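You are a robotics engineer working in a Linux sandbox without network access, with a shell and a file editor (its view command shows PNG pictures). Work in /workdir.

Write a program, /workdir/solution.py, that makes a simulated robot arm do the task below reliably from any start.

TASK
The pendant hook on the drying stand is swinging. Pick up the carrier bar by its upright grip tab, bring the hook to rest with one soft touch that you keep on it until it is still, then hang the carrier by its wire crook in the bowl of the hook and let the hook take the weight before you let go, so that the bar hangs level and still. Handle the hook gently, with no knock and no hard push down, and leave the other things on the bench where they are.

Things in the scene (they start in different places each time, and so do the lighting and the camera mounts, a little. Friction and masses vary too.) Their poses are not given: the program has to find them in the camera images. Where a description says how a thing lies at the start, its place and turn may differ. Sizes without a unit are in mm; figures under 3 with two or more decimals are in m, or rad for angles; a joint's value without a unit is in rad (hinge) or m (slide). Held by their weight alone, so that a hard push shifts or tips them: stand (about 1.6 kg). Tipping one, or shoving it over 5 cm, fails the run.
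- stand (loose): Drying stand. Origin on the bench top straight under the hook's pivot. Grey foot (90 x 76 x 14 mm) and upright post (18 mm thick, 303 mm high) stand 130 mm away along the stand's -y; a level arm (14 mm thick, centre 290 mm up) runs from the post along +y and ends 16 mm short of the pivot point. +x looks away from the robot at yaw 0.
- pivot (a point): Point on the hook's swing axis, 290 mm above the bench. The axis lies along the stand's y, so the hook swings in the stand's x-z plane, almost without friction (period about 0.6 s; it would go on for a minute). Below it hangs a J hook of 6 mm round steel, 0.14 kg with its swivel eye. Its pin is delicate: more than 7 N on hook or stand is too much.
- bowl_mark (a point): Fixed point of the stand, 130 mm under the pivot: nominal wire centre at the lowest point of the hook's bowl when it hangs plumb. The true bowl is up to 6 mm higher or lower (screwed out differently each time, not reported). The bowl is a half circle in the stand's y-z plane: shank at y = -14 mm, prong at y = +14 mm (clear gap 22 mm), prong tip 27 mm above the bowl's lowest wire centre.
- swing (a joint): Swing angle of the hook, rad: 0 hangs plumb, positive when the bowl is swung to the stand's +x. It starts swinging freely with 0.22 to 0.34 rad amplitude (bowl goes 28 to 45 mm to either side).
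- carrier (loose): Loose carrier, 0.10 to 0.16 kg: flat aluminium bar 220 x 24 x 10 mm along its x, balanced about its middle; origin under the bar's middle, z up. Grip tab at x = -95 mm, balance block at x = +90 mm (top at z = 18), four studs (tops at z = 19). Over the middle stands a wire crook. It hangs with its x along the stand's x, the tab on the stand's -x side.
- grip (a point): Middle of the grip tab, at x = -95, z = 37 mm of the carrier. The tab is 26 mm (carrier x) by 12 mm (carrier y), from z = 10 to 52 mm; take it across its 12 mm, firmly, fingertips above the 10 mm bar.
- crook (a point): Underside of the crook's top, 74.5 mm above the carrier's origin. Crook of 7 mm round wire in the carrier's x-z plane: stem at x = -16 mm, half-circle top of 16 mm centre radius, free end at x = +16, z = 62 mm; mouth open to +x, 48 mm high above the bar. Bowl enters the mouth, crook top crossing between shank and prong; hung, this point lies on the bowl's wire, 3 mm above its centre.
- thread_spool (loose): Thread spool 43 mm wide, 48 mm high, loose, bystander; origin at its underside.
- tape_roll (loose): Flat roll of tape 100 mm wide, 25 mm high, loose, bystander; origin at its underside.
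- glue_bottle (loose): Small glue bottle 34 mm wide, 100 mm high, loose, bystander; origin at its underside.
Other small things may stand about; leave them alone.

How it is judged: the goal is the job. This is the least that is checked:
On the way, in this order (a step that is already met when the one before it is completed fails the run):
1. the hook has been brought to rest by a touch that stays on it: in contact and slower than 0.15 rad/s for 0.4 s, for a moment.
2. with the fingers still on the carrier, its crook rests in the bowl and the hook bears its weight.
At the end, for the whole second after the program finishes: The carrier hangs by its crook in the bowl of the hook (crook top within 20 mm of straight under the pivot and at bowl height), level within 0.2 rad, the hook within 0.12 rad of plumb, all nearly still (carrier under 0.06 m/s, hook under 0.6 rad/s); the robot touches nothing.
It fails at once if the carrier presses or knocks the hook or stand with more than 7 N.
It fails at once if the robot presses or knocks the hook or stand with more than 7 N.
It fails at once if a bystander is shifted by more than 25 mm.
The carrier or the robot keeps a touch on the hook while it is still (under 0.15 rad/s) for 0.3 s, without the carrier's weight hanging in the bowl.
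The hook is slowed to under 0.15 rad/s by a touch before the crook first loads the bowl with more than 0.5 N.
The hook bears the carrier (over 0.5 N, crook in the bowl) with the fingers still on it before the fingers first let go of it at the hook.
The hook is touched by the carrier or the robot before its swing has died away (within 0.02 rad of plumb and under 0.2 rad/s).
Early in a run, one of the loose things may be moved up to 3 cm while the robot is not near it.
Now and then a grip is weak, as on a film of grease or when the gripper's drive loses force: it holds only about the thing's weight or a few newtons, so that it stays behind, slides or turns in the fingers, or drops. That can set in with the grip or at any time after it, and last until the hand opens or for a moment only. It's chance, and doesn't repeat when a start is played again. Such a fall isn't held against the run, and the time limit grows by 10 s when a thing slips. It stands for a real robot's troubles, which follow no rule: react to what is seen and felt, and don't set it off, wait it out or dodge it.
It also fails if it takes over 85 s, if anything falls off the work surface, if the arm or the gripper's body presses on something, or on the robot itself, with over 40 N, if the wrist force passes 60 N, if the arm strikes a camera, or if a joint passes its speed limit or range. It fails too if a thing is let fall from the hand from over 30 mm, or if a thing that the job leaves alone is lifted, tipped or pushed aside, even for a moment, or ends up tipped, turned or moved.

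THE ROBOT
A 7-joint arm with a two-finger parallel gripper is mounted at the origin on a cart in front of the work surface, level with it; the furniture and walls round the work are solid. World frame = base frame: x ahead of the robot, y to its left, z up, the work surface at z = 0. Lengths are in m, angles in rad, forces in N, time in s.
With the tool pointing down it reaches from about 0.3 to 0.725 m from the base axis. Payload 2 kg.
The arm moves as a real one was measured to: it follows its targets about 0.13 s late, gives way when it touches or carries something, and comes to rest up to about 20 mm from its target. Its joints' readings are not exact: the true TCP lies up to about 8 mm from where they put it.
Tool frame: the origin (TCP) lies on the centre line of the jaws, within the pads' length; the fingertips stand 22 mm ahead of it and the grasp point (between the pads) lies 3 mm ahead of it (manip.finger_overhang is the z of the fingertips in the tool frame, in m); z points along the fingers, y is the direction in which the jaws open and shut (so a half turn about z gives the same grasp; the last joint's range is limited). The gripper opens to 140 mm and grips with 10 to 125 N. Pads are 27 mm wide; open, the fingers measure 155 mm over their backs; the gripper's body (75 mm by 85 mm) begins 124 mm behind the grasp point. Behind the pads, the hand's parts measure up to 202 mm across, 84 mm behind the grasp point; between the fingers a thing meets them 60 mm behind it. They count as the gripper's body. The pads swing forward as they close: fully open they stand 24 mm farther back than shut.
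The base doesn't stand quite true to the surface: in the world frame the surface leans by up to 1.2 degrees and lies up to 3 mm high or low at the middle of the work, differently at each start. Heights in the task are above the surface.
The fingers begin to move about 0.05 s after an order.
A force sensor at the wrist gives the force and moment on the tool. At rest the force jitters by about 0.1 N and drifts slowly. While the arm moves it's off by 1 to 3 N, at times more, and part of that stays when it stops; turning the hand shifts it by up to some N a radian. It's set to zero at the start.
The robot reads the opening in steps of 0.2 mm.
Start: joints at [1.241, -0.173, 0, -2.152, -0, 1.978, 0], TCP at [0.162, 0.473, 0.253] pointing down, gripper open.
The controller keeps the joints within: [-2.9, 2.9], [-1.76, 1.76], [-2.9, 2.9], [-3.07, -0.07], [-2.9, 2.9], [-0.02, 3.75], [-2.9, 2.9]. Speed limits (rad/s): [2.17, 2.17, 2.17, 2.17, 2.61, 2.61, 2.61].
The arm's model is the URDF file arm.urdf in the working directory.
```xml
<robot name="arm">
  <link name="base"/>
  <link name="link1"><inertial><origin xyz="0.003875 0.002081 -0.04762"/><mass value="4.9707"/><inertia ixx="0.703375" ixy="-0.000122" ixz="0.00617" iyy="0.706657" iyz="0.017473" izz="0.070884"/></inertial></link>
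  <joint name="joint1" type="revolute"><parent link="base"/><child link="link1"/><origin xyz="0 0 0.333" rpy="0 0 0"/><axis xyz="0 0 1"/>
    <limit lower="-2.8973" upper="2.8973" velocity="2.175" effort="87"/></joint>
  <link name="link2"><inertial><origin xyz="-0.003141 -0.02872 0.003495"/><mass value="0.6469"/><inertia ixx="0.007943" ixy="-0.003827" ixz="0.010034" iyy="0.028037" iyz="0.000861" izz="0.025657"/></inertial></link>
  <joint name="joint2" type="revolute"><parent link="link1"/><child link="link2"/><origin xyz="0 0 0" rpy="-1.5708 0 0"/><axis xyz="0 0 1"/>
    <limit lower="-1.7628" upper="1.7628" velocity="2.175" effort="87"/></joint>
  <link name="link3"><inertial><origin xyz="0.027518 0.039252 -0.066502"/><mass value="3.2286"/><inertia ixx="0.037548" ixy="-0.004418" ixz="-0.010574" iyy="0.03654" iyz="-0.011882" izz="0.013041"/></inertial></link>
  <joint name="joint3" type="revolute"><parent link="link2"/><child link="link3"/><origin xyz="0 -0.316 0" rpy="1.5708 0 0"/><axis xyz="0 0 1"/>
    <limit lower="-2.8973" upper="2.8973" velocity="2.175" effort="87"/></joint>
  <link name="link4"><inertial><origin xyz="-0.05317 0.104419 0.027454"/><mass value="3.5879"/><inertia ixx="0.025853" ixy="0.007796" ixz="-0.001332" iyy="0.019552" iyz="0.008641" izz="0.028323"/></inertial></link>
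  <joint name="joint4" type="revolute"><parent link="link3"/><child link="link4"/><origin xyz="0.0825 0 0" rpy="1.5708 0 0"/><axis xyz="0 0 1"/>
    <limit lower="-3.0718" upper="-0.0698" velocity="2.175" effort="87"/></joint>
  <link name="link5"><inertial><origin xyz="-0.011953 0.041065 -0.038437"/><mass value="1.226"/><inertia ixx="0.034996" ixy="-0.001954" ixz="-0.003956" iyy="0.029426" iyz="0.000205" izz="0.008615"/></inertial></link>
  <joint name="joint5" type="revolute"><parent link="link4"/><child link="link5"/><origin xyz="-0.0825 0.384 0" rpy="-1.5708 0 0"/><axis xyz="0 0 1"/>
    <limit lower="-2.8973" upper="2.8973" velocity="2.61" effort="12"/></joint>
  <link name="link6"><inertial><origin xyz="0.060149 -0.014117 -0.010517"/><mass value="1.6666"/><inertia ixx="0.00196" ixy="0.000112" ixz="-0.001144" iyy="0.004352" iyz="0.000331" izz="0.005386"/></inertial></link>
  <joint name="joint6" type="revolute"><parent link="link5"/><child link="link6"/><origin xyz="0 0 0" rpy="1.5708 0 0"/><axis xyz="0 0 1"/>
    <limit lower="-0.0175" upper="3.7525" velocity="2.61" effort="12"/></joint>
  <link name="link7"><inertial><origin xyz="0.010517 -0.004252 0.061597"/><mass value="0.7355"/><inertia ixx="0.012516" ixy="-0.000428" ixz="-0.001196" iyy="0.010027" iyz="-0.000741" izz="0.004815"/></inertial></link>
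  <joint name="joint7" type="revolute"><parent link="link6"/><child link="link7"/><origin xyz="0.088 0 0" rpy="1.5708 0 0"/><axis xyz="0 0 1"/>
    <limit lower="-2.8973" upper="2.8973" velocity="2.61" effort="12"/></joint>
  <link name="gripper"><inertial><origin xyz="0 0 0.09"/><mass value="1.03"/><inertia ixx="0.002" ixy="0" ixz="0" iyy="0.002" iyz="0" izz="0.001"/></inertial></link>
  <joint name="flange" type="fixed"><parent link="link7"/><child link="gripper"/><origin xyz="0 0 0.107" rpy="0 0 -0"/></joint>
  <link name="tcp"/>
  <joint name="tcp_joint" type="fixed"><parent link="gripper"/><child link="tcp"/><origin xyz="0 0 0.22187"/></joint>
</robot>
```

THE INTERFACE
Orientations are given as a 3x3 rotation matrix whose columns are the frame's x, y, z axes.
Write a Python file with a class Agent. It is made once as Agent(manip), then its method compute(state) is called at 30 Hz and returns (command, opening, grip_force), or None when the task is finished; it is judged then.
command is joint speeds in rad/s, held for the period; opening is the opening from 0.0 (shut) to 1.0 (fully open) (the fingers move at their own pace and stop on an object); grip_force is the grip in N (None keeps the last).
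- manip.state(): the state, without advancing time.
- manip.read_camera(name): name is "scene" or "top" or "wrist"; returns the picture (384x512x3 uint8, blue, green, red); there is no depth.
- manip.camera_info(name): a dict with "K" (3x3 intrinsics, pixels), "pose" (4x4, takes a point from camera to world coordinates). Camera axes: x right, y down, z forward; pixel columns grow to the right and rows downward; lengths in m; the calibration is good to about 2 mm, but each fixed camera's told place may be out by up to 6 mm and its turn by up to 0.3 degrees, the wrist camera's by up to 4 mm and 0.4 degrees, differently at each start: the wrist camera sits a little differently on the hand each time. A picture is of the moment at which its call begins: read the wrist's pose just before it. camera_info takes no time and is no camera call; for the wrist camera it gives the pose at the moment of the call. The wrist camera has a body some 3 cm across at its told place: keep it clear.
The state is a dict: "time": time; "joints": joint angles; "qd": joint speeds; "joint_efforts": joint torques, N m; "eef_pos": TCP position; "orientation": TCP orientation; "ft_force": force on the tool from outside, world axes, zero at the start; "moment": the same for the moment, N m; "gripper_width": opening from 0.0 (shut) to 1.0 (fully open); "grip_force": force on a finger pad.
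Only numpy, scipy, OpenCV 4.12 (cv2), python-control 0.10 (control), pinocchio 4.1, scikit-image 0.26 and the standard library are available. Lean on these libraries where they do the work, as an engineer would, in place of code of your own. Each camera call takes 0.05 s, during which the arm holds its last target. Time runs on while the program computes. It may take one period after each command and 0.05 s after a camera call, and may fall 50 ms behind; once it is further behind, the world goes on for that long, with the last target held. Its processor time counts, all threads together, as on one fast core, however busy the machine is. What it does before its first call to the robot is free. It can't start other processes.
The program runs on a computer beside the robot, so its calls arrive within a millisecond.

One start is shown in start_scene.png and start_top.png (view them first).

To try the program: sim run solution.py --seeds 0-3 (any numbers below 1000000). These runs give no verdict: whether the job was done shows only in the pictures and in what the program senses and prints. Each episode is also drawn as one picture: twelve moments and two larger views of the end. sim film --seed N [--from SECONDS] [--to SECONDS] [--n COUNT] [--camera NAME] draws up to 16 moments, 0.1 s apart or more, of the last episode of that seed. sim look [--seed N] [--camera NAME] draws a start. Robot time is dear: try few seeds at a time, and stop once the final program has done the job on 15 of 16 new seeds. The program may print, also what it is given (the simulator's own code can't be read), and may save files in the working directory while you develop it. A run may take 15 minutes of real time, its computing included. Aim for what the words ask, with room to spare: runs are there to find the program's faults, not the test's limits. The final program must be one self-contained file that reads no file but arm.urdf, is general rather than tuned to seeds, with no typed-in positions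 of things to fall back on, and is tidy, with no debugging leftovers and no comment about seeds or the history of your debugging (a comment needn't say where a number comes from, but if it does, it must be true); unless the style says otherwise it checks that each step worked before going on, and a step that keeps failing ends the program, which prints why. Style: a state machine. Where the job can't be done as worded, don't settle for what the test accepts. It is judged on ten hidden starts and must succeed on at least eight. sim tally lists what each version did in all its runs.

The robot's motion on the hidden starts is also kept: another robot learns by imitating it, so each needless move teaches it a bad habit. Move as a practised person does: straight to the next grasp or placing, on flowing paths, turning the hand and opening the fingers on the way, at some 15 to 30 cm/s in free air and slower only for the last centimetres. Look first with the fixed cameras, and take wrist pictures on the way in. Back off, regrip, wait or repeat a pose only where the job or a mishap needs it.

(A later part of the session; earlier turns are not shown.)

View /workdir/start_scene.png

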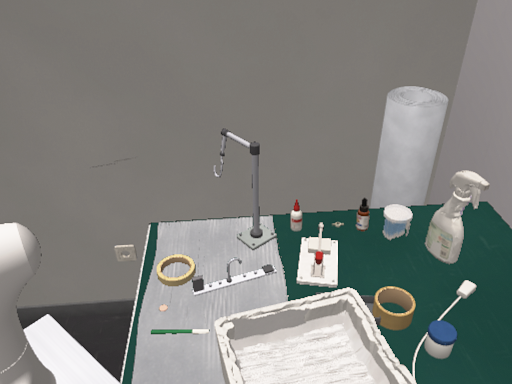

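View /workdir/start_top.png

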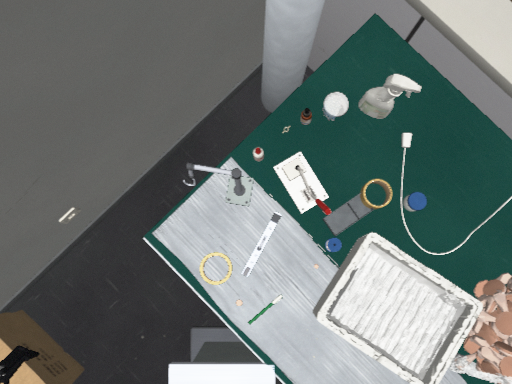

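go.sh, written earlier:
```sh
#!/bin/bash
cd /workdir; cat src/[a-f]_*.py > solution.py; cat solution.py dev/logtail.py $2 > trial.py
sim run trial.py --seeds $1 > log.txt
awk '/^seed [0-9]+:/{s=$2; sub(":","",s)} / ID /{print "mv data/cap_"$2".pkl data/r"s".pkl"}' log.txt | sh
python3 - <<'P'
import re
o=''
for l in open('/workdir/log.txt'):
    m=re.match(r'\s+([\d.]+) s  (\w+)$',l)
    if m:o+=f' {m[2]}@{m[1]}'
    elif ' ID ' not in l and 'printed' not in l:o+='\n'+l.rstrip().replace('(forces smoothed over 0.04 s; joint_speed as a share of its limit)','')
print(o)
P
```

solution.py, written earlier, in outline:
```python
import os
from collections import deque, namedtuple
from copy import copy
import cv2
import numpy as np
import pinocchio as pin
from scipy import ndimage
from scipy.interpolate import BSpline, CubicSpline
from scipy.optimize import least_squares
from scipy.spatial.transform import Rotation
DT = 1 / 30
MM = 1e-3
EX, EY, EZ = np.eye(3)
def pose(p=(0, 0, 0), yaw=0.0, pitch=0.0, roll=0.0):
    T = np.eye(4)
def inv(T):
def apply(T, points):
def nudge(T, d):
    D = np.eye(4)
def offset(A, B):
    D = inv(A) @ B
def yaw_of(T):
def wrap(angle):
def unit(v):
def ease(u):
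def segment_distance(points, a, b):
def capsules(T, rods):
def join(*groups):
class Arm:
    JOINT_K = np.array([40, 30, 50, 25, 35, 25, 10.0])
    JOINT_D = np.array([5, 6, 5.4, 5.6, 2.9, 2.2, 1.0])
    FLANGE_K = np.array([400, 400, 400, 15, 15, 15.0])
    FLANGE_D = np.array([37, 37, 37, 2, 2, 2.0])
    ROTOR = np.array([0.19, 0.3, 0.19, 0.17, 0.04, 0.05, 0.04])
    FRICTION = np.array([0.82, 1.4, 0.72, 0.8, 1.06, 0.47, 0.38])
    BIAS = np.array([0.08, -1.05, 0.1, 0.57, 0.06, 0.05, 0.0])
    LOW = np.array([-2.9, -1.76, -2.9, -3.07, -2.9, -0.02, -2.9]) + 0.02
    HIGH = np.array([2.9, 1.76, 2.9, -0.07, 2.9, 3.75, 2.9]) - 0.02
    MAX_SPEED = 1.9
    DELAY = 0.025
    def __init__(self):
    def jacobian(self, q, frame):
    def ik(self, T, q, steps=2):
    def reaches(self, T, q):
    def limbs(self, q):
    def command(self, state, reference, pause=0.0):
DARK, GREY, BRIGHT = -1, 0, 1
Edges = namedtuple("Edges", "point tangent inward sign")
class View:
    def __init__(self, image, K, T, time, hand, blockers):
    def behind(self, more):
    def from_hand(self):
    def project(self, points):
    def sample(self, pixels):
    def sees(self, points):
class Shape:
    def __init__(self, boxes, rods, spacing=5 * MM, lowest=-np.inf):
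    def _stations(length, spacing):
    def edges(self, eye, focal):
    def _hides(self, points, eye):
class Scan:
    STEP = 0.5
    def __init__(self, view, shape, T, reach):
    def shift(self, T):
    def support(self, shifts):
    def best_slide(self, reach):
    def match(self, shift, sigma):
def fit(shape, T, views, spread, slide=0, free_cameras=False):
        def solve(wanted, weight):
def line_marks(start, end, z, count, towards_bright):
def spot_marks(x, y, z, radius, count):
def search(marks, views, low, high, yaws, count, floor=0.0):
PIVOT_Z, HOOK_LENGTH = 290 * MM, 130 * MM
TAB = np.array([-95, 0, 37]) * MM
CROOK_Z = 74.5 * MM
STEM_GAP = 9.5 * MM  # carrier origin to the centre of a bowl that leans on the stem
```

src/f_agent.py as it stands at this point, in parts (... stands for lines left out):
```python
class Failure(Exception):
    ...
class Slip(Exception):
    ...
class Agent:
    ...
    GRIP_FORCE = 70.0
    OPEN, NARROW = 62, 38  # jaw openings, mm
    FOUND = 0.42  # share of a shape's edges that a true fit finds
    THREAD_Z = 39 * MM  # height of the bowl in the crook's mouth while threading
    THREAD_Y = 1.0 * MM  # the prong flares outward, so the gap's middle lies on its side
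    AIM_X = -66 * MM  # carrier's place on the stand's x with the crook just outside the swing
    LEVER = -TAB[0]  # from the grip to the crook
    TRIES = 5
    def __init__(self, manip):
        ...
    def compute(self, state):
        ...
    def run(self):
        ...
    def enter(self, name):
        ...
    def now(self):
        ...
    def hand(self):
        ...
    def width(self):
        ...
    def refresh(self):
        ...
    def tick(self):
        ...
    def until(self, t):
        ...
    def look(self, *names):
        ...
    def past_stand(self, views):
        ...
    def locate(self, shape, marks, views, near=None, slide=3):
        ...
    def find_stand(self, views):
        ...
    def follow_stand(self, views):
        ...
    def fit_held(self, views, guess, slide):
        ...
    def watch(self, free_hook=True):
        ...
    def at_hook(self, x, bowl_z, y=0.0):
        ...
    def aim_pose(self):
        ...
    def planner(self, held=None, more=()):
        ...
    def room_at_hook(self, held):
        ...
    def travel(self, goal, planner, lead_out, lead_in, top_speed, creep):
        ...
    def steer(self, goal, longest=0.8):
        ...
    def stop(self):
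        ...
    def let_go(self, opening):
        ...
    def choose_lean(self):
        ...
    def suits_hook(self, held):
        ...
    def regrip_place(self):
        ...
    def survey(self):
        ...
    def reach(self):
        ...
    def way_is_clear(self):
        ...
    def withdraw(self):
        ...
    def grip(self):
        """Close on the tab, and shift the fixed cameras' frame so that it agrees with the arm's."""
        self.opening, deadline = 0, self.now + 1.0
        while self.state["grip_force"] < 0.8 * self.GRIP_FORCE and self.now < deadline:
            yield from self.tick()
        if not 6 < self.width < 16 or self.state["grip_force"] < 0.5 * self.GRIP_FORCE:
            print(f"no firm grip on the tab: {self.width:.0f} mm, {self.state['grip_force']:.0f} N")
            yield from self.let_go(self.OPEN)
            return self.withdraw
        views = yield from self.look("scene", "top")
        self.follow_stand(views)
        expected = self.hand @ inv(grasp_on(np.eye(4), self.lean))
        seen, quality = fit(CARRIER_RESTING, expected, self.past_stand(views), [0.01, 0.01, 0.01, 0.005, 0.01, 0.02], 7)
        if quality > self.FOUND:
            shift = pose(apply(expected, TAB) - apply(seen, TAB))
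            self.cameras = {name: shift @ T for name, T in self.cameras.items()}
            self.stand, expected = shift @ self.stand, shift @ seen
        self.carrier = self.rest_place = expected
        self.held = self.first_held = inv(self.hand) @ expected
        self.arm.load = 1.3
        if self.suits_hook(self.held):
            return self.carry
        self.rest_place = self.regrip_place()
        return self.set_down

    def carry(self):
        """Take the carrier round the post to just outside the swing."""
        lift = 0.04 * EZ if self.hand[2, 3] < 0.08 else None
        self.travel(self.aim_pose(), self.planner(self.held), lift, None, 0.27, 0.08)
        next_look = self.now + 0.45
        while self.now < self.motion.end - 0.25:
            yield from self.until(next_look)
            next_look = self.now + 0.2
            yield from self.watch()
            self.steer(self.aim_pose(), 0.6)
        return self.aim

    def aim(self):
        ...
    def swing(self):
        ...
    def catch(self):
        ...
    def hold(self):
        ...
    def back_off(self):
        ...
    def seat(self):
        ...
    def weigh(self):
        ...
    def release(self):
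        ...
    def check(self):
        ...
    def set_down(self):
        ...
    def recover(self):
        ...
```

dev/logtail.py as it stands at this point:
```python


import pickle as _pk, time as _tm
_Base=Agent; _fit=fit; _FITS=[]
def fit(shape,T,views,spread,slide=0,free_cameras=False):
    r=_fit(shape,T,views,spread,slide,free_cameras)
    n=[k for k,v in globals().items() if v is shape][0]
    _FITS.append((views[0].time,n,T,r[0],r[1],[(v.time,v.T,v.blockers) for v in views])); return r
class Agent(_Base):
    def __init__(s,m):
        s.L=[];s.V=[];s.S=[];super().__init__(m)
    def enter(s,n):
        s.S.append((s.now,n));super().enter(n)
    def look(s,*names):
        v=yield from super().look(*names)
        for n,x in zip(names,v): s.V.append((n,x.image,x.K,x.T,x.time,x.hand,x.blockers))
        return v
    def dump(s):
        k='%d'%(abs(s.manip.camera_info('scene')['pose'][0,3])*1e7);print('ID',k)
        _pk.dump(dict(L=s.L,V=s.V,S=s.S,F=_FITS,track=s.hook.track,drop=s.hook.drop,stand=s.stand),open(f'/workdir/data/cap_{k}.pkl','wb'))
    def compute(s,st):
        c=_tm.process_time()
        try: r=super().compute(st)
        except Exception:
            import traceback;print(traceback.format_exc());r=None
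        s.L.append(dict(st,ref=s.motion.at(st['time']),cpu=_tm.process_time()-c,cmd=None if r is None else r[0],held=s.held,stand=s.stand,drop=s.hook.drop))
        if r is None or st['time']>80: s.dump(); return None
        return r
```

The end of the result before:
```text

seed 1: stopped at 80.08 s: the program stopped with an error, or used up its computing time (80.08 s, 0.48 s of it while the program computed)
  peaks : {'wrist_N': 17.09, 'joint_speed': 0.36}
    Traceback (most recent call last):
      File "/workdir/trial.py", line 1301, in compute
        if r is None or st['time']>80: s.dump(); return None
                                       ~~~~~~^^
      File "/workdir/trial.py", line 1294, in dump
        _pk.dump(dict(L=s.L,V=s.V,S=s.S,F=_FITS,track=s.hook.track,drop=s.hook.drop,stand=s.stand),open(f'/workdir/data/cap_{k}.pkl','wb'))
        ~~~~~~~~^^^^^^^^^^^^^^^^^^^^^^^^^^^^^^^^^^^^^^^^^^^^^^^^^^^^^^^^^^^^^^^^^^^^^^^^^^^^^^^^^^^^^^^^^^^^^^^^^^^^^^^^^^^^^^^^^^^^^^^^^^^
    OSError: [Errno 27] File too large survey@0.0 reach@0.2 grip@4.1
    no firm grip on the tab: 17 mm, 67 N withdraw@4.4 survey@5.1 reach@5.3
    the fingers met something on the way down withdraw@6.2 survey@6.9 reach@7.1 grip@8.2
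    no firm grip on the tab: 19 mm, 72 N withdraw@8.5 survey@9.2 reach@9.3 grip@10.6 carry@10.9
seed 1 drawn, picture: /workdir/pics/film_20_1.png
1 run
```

```bash
cd /workdir; rm -f data/cap_*; wc -l solution.py; ulimit -f; sim film --seed 1 --from 3.2 --to 7.0 --n 16 --camera wrist
```

View /workdir/pics/film_20_1.png

```text
1274 solution.py
unlimited
picture: /workdir/pics/part_1_1.png
```

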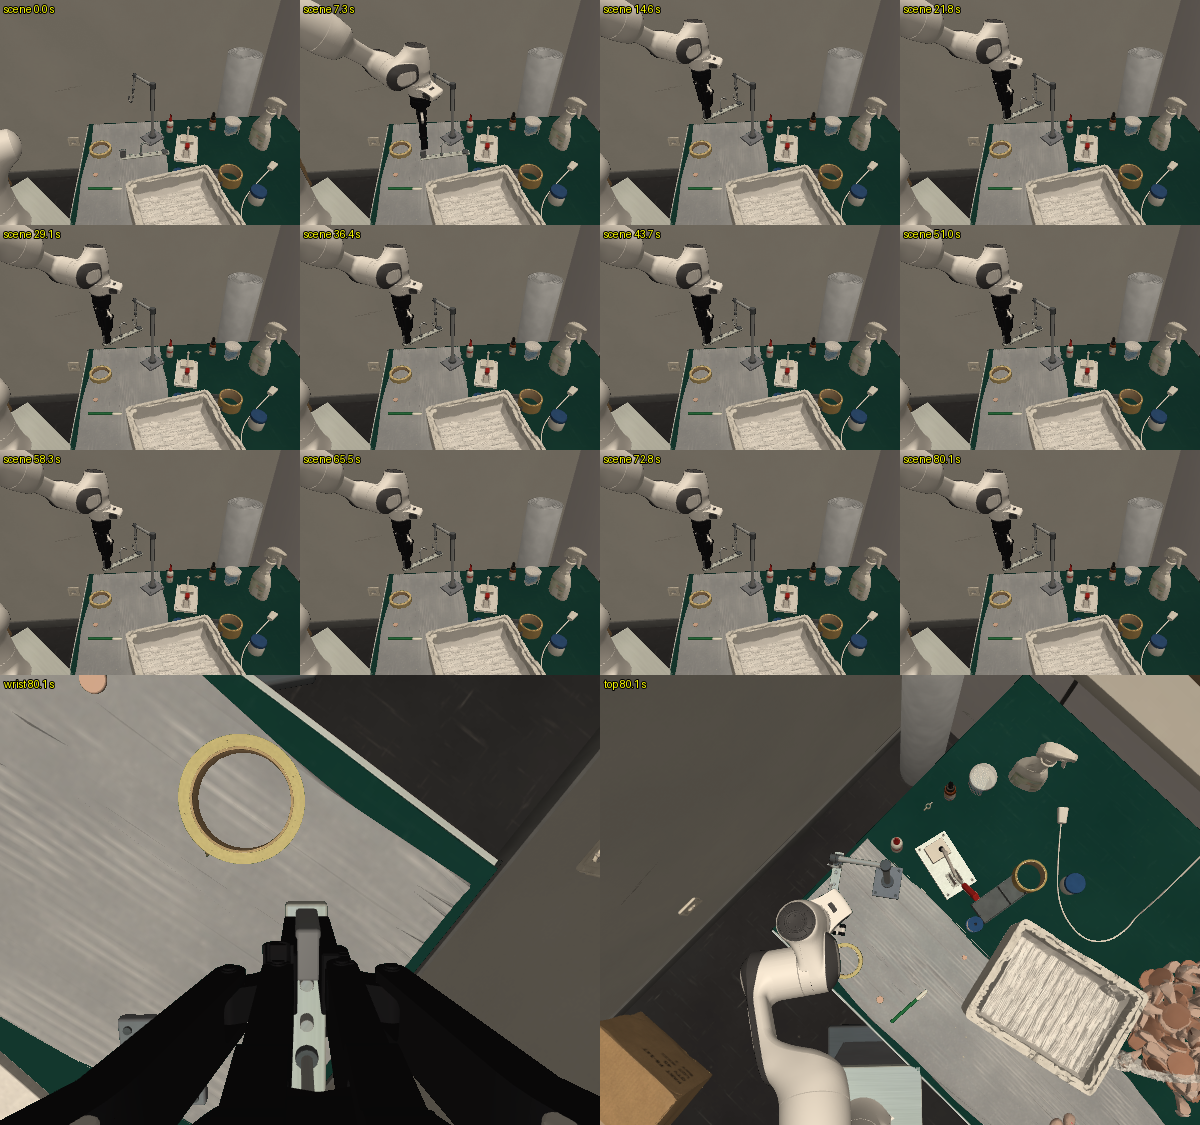

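View /workdir/pics/part_1_1.png

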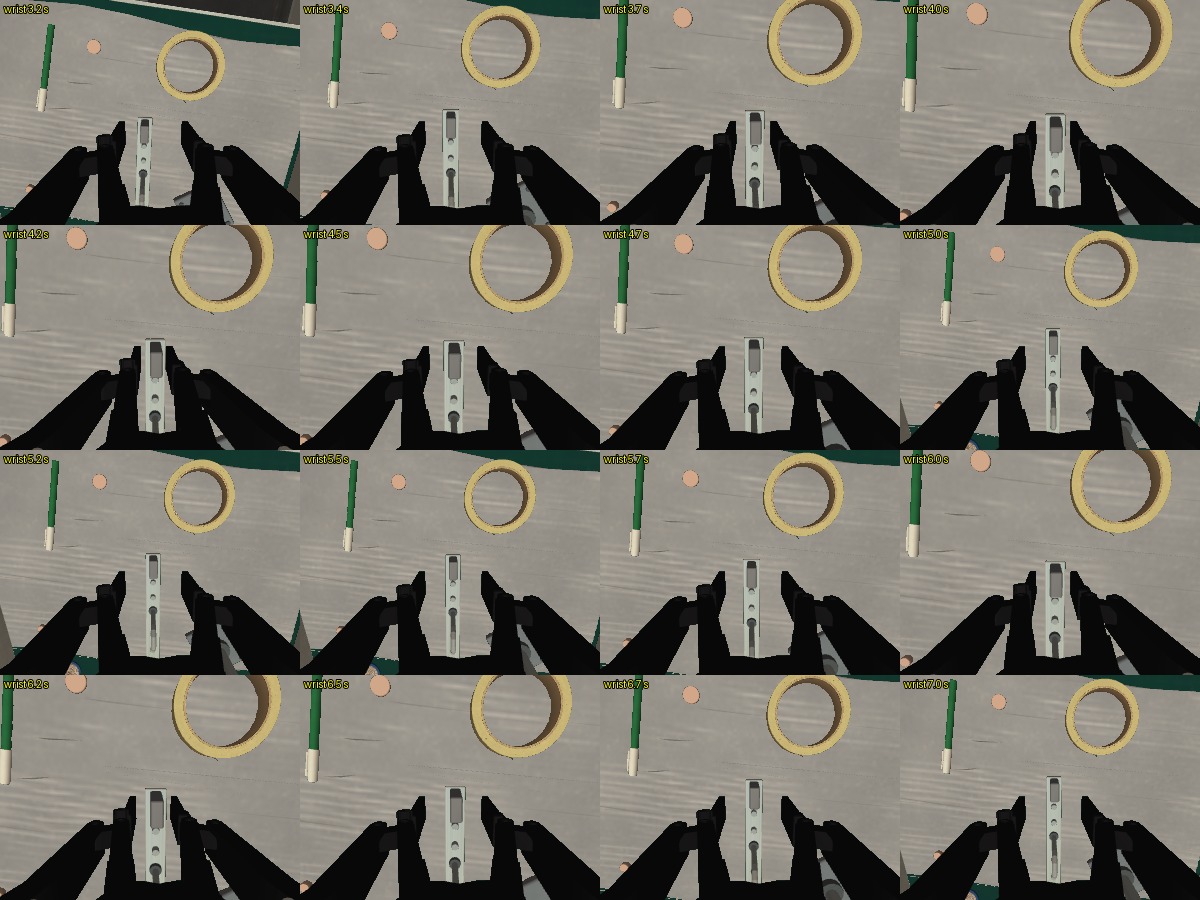

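```bash
cd /workdir; python3 - <<'E'
s=open('src/f_agent.py').read()
s=s.replace('''        while self.state["grip_force"] < 0.8 * self.GRIP_FORCE and self.now < deadline:
            yield from self.tick()
''','''        before = np.inf
        while self.now < deadline and (self.state["grip_force"] < 0.8 * self.GRIP_FORCE or before - self.width > 0.5):
            before = self.width
            yield from self.tick()
''')
s=s.replace('''        next_look = self.now + 0.45
        while self.now < self.motion.end - 0.25:''','''        next_look, arrival = self.now + 0.45, self.motion.end
        while next_look < arrival - 0.3:''').replace('''            next_look = self.now + 0.2
            yield from self.watch()
''','''            next_look = self.now + 0.35
            yield from self.watch()
''').replace("self.steer(self.aim_pose(), 0.6)\n        return self.aim","self.steer(self.aim_pose(), 0.6)\n        yield from self.until(arrival - 0.45)\n        return self.aim")
open('src/f_agent.py','w').write(s)
s=open('dev/logtail.py').read()
s=s.replace("V=s.V,","V=[(v[0],cv2.imencode('.jpg',v[1],[cv2.IMWRITE_JPEG_QUALITY,98])[1])+v[2:] for v in s.V[:220]],").replace(">80",">_CUT").replace("_Base=Agent;","_CUT=25;_Base=Agent;")
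open('dev/logtail.py','w').write(s)
E
cat > dev/show.py <<'E'
import sys,pickle;sys.path.insert(0,'/workdir')
from solution import *
import solution, matplotlib.pyplot as plt
np.set_printoptions(precision=1,suppress=True,linewidth=170)
def load(s):
    D=pickle.load(open(f'data/r{s}.pkl','rb'));D['G']=lambda k:np.array([l[k] for l in D['L']])
    D['views']={round(v[4],4):(v[0],View(cv2.imdecode(v[1],1),*v[2:])) for v in D['V']};return D
def draw(view,items,s=3):
    im=cv2.resize(view.image,None,fx=s,fy=s,interpolation=cv2.INTER_CUBIC)
    for sh,T in items:
        e=sh.edges(apply(inv(T),view.T[:3,3]),view.K[0,0]); ok=view.sees(apply(T,e.point))
        for px,sg in zip(view.project(apply(T,e.point[ok])),e.sign[ok]):
            cv2.circle(im,tuple(np.rint((px+.5)*s-.5).astype(int)),1,{-1:(0,0,255),0:(0,255,0),1:(255,100,0)}[int(sg)],-1)
    return im
def fitpic(D,i,s=4,w=120):
    t,n,T0,T,q,vs=D['F'][i];out=[]
    for vt,VT,bl in vs:
        name,v=D['views'][round(vt,4)];v=copy(v);v.T,v.blockers=VT,bl
        k=2 if name=='wrist' else 1
        im=draw(v,[(getattr(solution,n),T)],s//k);c=np.clip(v.project(apply(T,np.array([-.04*(k-1),0,.03]))),w*k/2,[512-w*k/2,384-w*k/2])*s/k
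        x,y=(c-w*s/2).astype(int);im=im[y:y+w*s,x:x+w*s].copy();cv2.putText(im,f'{t:.2f} q{q:.2f}',(3,15),0,.5,(0,255,255));out.append(im)
    return out
def sheet(ims,n=4):
    ims=ims+[ims[0]*0]*(-len(ims)%n);cv2.imwrite('m.png',np.vstack([np.hstack(ims[i:i+n]) for i in range(0,len(ims),n)]))
if __name__=='__main__':
    D=load(sys.argv[1]);G=D['G'];t=G('time')
    for i,(tt,n,T0,T,q,vs) in enumerate(D['F']): print(i,f'{tt:.2f}',n,len(vs),to_vector(T)*1e3,f'{q:.2f}')
    f,a=plt.subplots(7,figsize=(18,17),sharex=True)
    a[0].plot(t,(G('eef_pos')-G('ref')[:,:3])*1e3);a[1].plot(t[1:],np.linalg.norm(np.diff(G('eef_pos'),axis=0),axis=1)/np.diff(t));a[1].plot(t,G('cpu'),'.')
    a[2].plot(t,G('ft_force'));a[3].plot(t,G('moment'),'.-');a[4].plot(t,G('gripper_width')*140);a[4].plot(t,G('grip_force'))
    a[5].plot(*np.array(D['track']).T,'o-');a[6].plot(t,G('qd'))
    for b in a:
        b.grid()
        for tt,n in D['S']:b.axvline(tt,c='k',lw=.5)
    for tt,n in D['S']:a[0].text(tt,0,n,rotation=90)
    if len(sys.argv)>2:a[0].set_xlim(float(sys.argv[2]),float(sys.argv[3]))
    plt.tight_layout();plt.savefig('p.png')
E
dev/go.sh 1; python3 dev/show.py 1
```

View /workdir/p.png

```text

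seed 1: ran (15.1 s, 0.47 s of it while the program computed)
  peaks : {'wrist_N': 4.47, 'joint_speed': 0.36} survey@0.0 reach@0.2 grip@4.2 carry@4.6 aim@6.4 catch@6.9 hold@8.0 seat@9.4 weigh@10.8 release@12.5 check@13.1
     13.8 s  done: the carrier hangs 0.02 rad off level, moving 0.015 m/s
seed 1 drawn, picture: /workdir/pics/film_21_1.png
1 run
0 0.03 STAND 2 [ 678.6   55.8   -1.8 -165.7   12.6   -2.1] 0.70
1 0.03 STAND 2 [ 576.4 -172.9   -2.9 2463.6  -12.7   13. ] 0.48
2 0.03 STAND 2 [ 680.5   56.3   -1.5 -166.9   11.7   -1.7] 0.70
3 0.03 STAND 2 [ 661.6   57.     1.3 -105.7   10.     1.7] 0.59
4 0.03 STAND 2 [ 678.2   57.6   -1.4 -164.9   13.    -1.1] 0.70
5 0.03 STAND 2 [ 677.9   57.7   -1.9 -163.6   13.1   -2.4] 0.71
6 0.03 CARRIER_RESTING 2 [ 546.8 -119.8   -1.  -692.3    6.    -1.5] 0.70
7 1.91 STAND 2 [ 678.1   57.8   -2.  -165.1   13.1   -2.3] 0.70
8 1.91 CARRIER_RESTING 2 [ 546.8 -119.8   -1.  -691.1    8.6   -2.3] 0.70
9 2.54 STAND 2 [ 678.2   57.9   -2.  -165.2   13.1   -2.2] 0.70
10 2.54 CARRIER_RESTING 2 [ 546.8 -119.8   -1.  -690.9    8.7   -2.5] 0.71
11 3.11 CARRIER_RESTING 1 [ 550.7 -135.7   -2.8 -694.7   -0.9   -7. ] 0.60
12 3.42 CARRIER_RESTING 1 [ 549.8 -135.5   -3.3 -691.1   -8.5  -11.7] 0.56
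13 4.44 STAND 2 [ 678.1   57.7   -1.9 -164.8   13.    -2.5] 0.70
14 4.44 CARRIER_RESTING 2 [ 545.6 -121.6   -0.5 -689.     1.6  -11.1] 0.70
15 5.13 CARRIER 2 [ 93.7   0.1 -42.6   1.9   9.3   0.3] 0.67
16 5.50 CARRIER 2 [ 93.4  -1.8 -43.    6.1  12.8   0.5] 0.66
17 5.87 CARRIER 2 [ 92.   -3.  -42.3  11.3  22.6   0.8] 0.65
18 6.23 CARRIER 2 [ 91.1  -2.4 -42.4  12.7  17.5   0.4] 0.63
19 6.40 CARRIER 2 [ 90.8  -2.2 -42.3   8.5  12.9   0.2] 0.67
20 6.40 STAND 2 [ 682.6   44.2   -6.  -168.3   12.9   -2.2] 0.71
21 6.57 CARRIER 2 [ 91.   -2.1 -42.2   9.1  14.7   0.2] 0.66
22 6.57 STAND 2 [ 682.6   44.3   -6.  -167.6   13.    -2.1] 0.71
23 6.73 CARRIER 2 [ 90.5  -2.1 -42.2  14.1  20.    0.2] 0.63
24 6.73 STAND 2 [ 682.8   44.2   -6.  -170.    13.    -2.3] 0.72
25 8.07 CARRIER 2 [ 90.2  -1.5 -41.1   8.3  11.3   0. ] 0.67
26 8.23 CARRIER 2 [ 90.3  -1.5 -41.1   7.2  11.1   0. ] 0.67
27 8.40 CARRIER 2 [ 90.2  -1.4 -41.1   6.7  11.   -0. ] 0.67
28 8.57 CARRIER 2 [ 90.1  -1.5 -41.1   9.8  14.5  -0.1] 0.66
29 8.73 CARRIER 2 [ 90.   -1.4 -41.2   8.4  15.1  -0.1] 0.65
30 8.90 CARRIER 2 [ 90.1  -1.5 -41.1   9.4  14.8  -0. ] 0.65
31 9.07 CARRIER 2 [ 90.1  -1.4 -41.2   8.9  15.7  -0. ] 0.65
32 9.23 CARRIER 2 [ 90.1  -1.3 -41.3   8.5  15.7  -0.1] 0.65
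33 10.70 CARRIER 2 [ 90.7  -1.6 -41.5   7.   10.8   0.2] 0.67
34 13.17 CARRIER 2 [ 685.1   44.1   77.4 -163.7  -18.     3.5] 0.71
35 13.33 CARRIER 2 [ 684.2   44.1   77.7 -164.2  -10.8    9.7] 0.68
36 13.50 CARRIER 2 [ 683.1   44.3   77.7 -162.7   11.5    3.8] 0.69
37 13.67 CARRIER 2 [ 682.8   44.5   77.7 -165.1   -1.9   -0.9] 0.67
```

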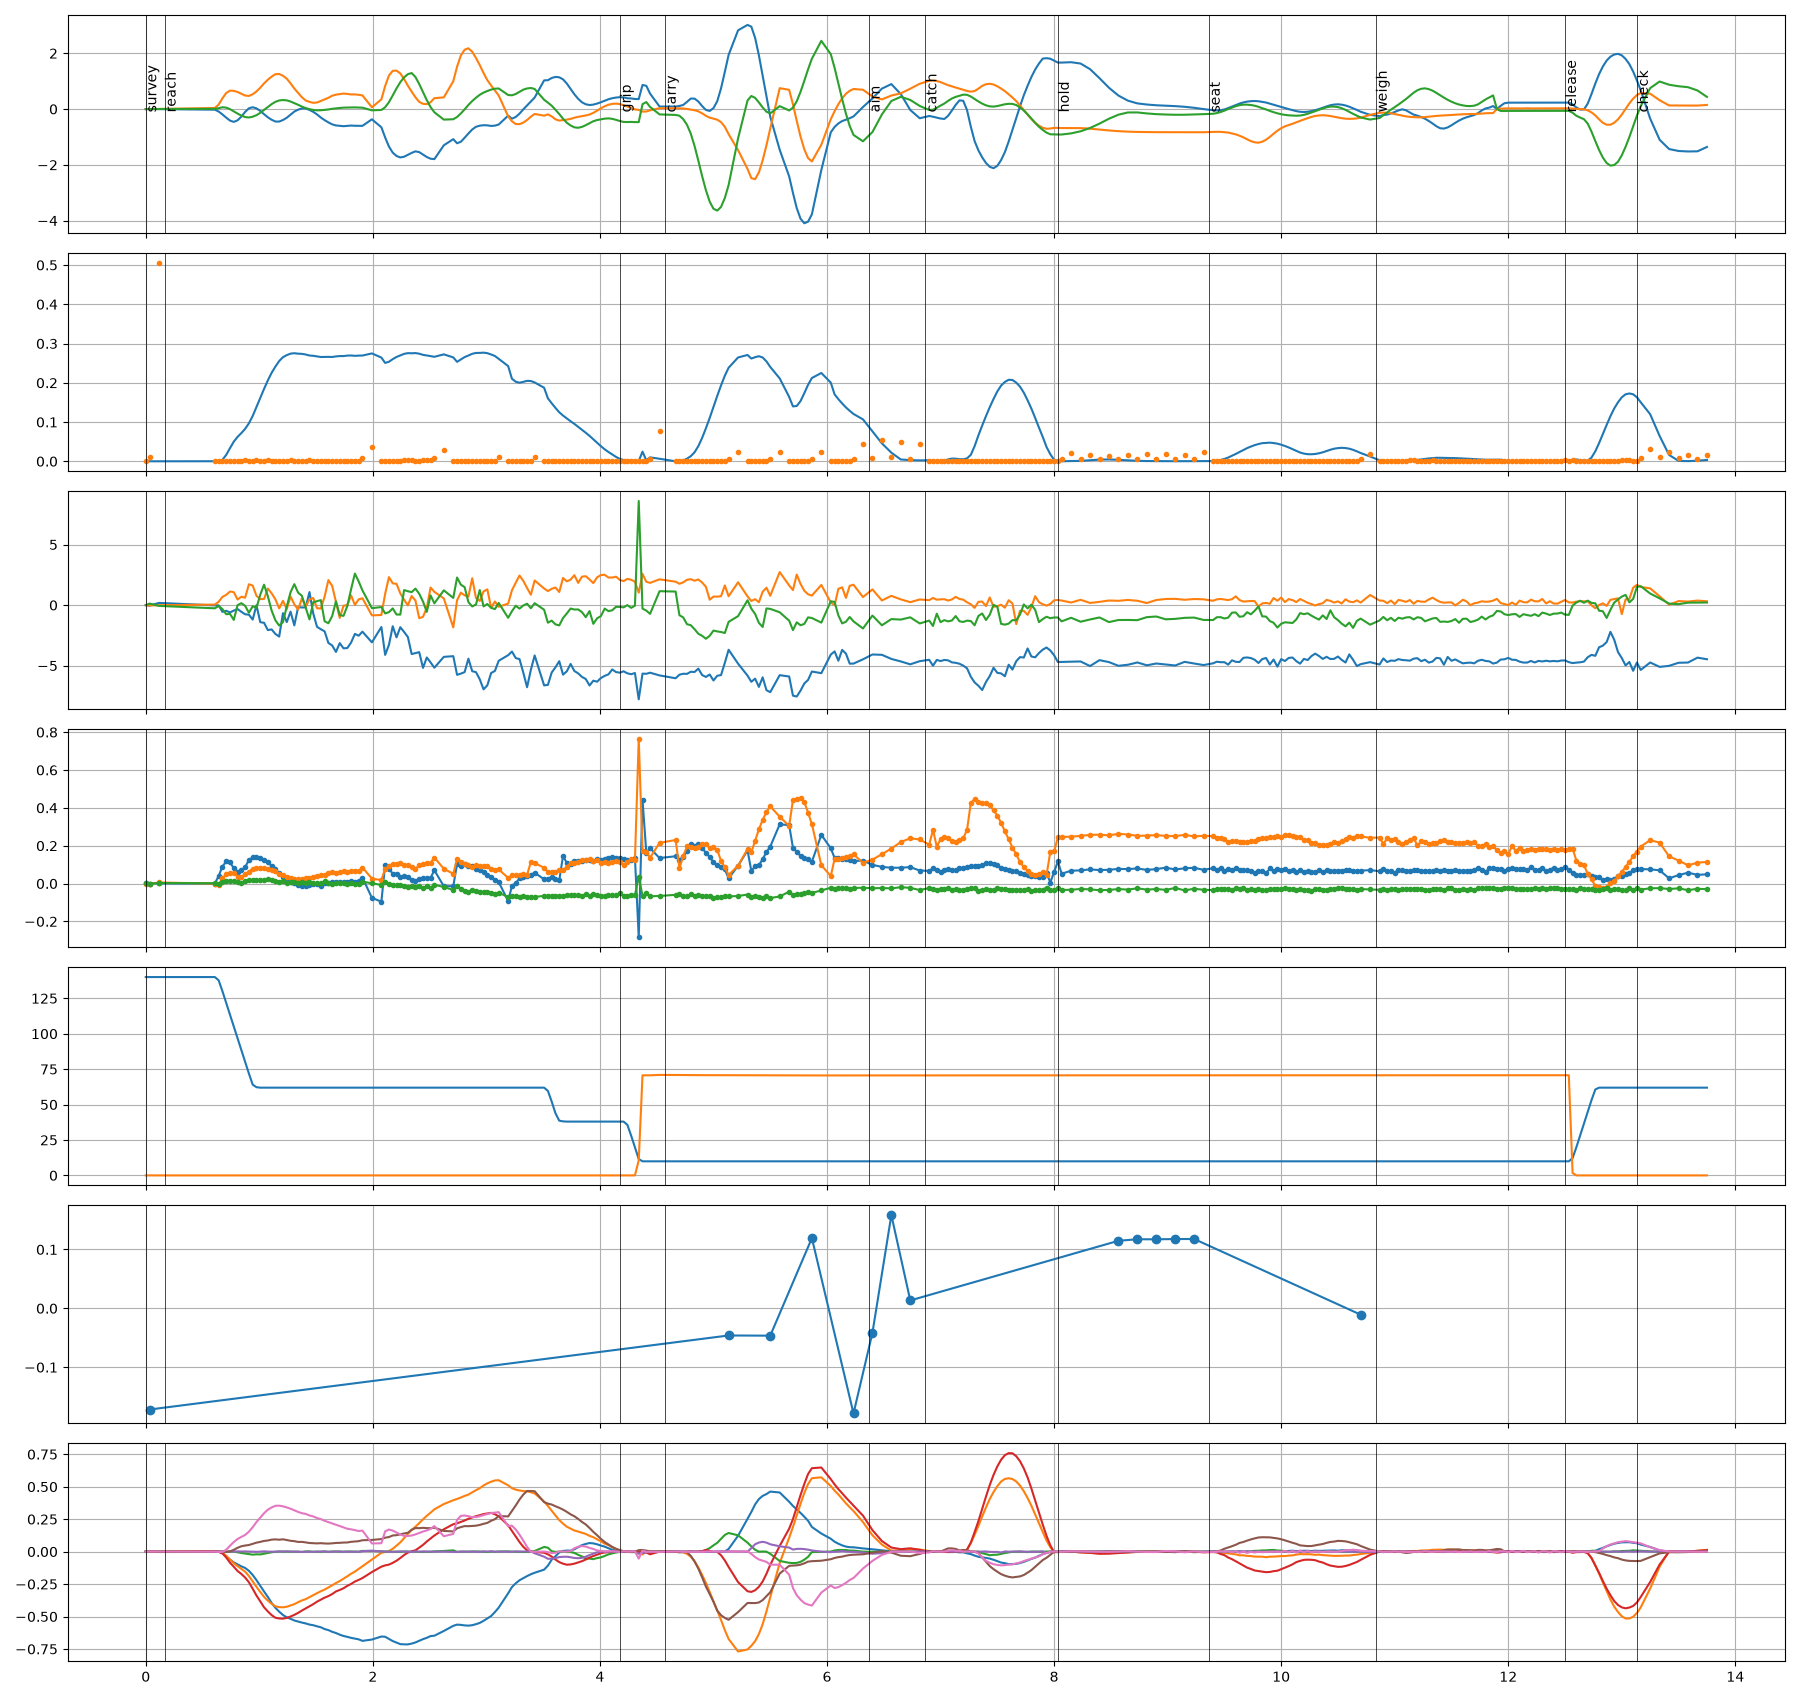

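```bash
cd /workdir; cat > dev/t5.py <<'E'
from show import *
D=load(sys.argv[1]);rng=np.random.default_rng(0)
for i,(t,n,T0,T,q,vs) in enumerate(D['F']):
    if len(vs)==1:
        v=copy(D['views'][round(vs[0][0],4)][1]);v.blockers=vs[0][2];R=[]
        for k in range(40):
            g=nudge(T,rng.uniform(-1,1,6)*[.016,.016,.01,.01,.01,.03]);T2,q2=fit(CARRIER_RESTING,g,[v],[0.01, 0.01, 0.006, 0.008, 0.008, 0.1],14)
            R.append(np.r_[(apply(T2,TAB)-apply(T,TAB))*1e3,q2*100])
        R=np.array(R);print(t,q);print(R[np.argsort(-R[:,3])][::3].T)
sheet(sum([fitpic(D,i) for i in (11,12,14,21,27,33,37)],[]))
E
python3 dev/t5.py 1; sim film --seed 1 --from 7.2 --to 8.7 --n 16
```

View /workdir/m.png

```text
3.1083 0.5986957473337079
[[  6.2  -0.1   5.8   0.6   0.4   0.4   0.9  -0.5   7.4   8.6  -0.1  12.5  10.7  10.4]
 [ -5.6   0.1  -5.6  -0.4  -0.3  -0.3  -0.8   0.6  -7.1  -7.7  -0.2 -10.7  -9.7  13.5]
 [-13.9  -0.4 -13.9  -2.7  -1.7  -1.7  -3.8   1.2 -16.7 -16.4 -17.3  -0.9   4.9  -0.3]
 [ 62.5  62.4  61.3  60.7  60.6  60.3  59.6  59.4  58.7  56.2  44.6  41.6  36.3  22.1]]
3.425 0.5559808943355458
[[  2.    2.1   4.    0.5   1.6   4.4   0.    0.2   6.4  11.6   8.8  20.1   3.5 -31.3]
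 [ -1.8  -1.7  -3.3  -0.4  -1.4  -3.8  -0.1  -0.3  -5.3  -9.9  -7.6 -17.2 -25.5  -6.9]
 [-14.4  -6.3  -8.3  -2.4 -13.   -9.9  -0.7  -1.8 -13.1 -16.9 -12.8  -9.7  -3.5  -3.3]
 [ 61.4  59.1  57.6  57.4  57.1  56.7  56.3  55.5  51.6  46.8  45.7  38.3  18.4   7.5]]
picture: /workdir/pics/part_2_1.png
```

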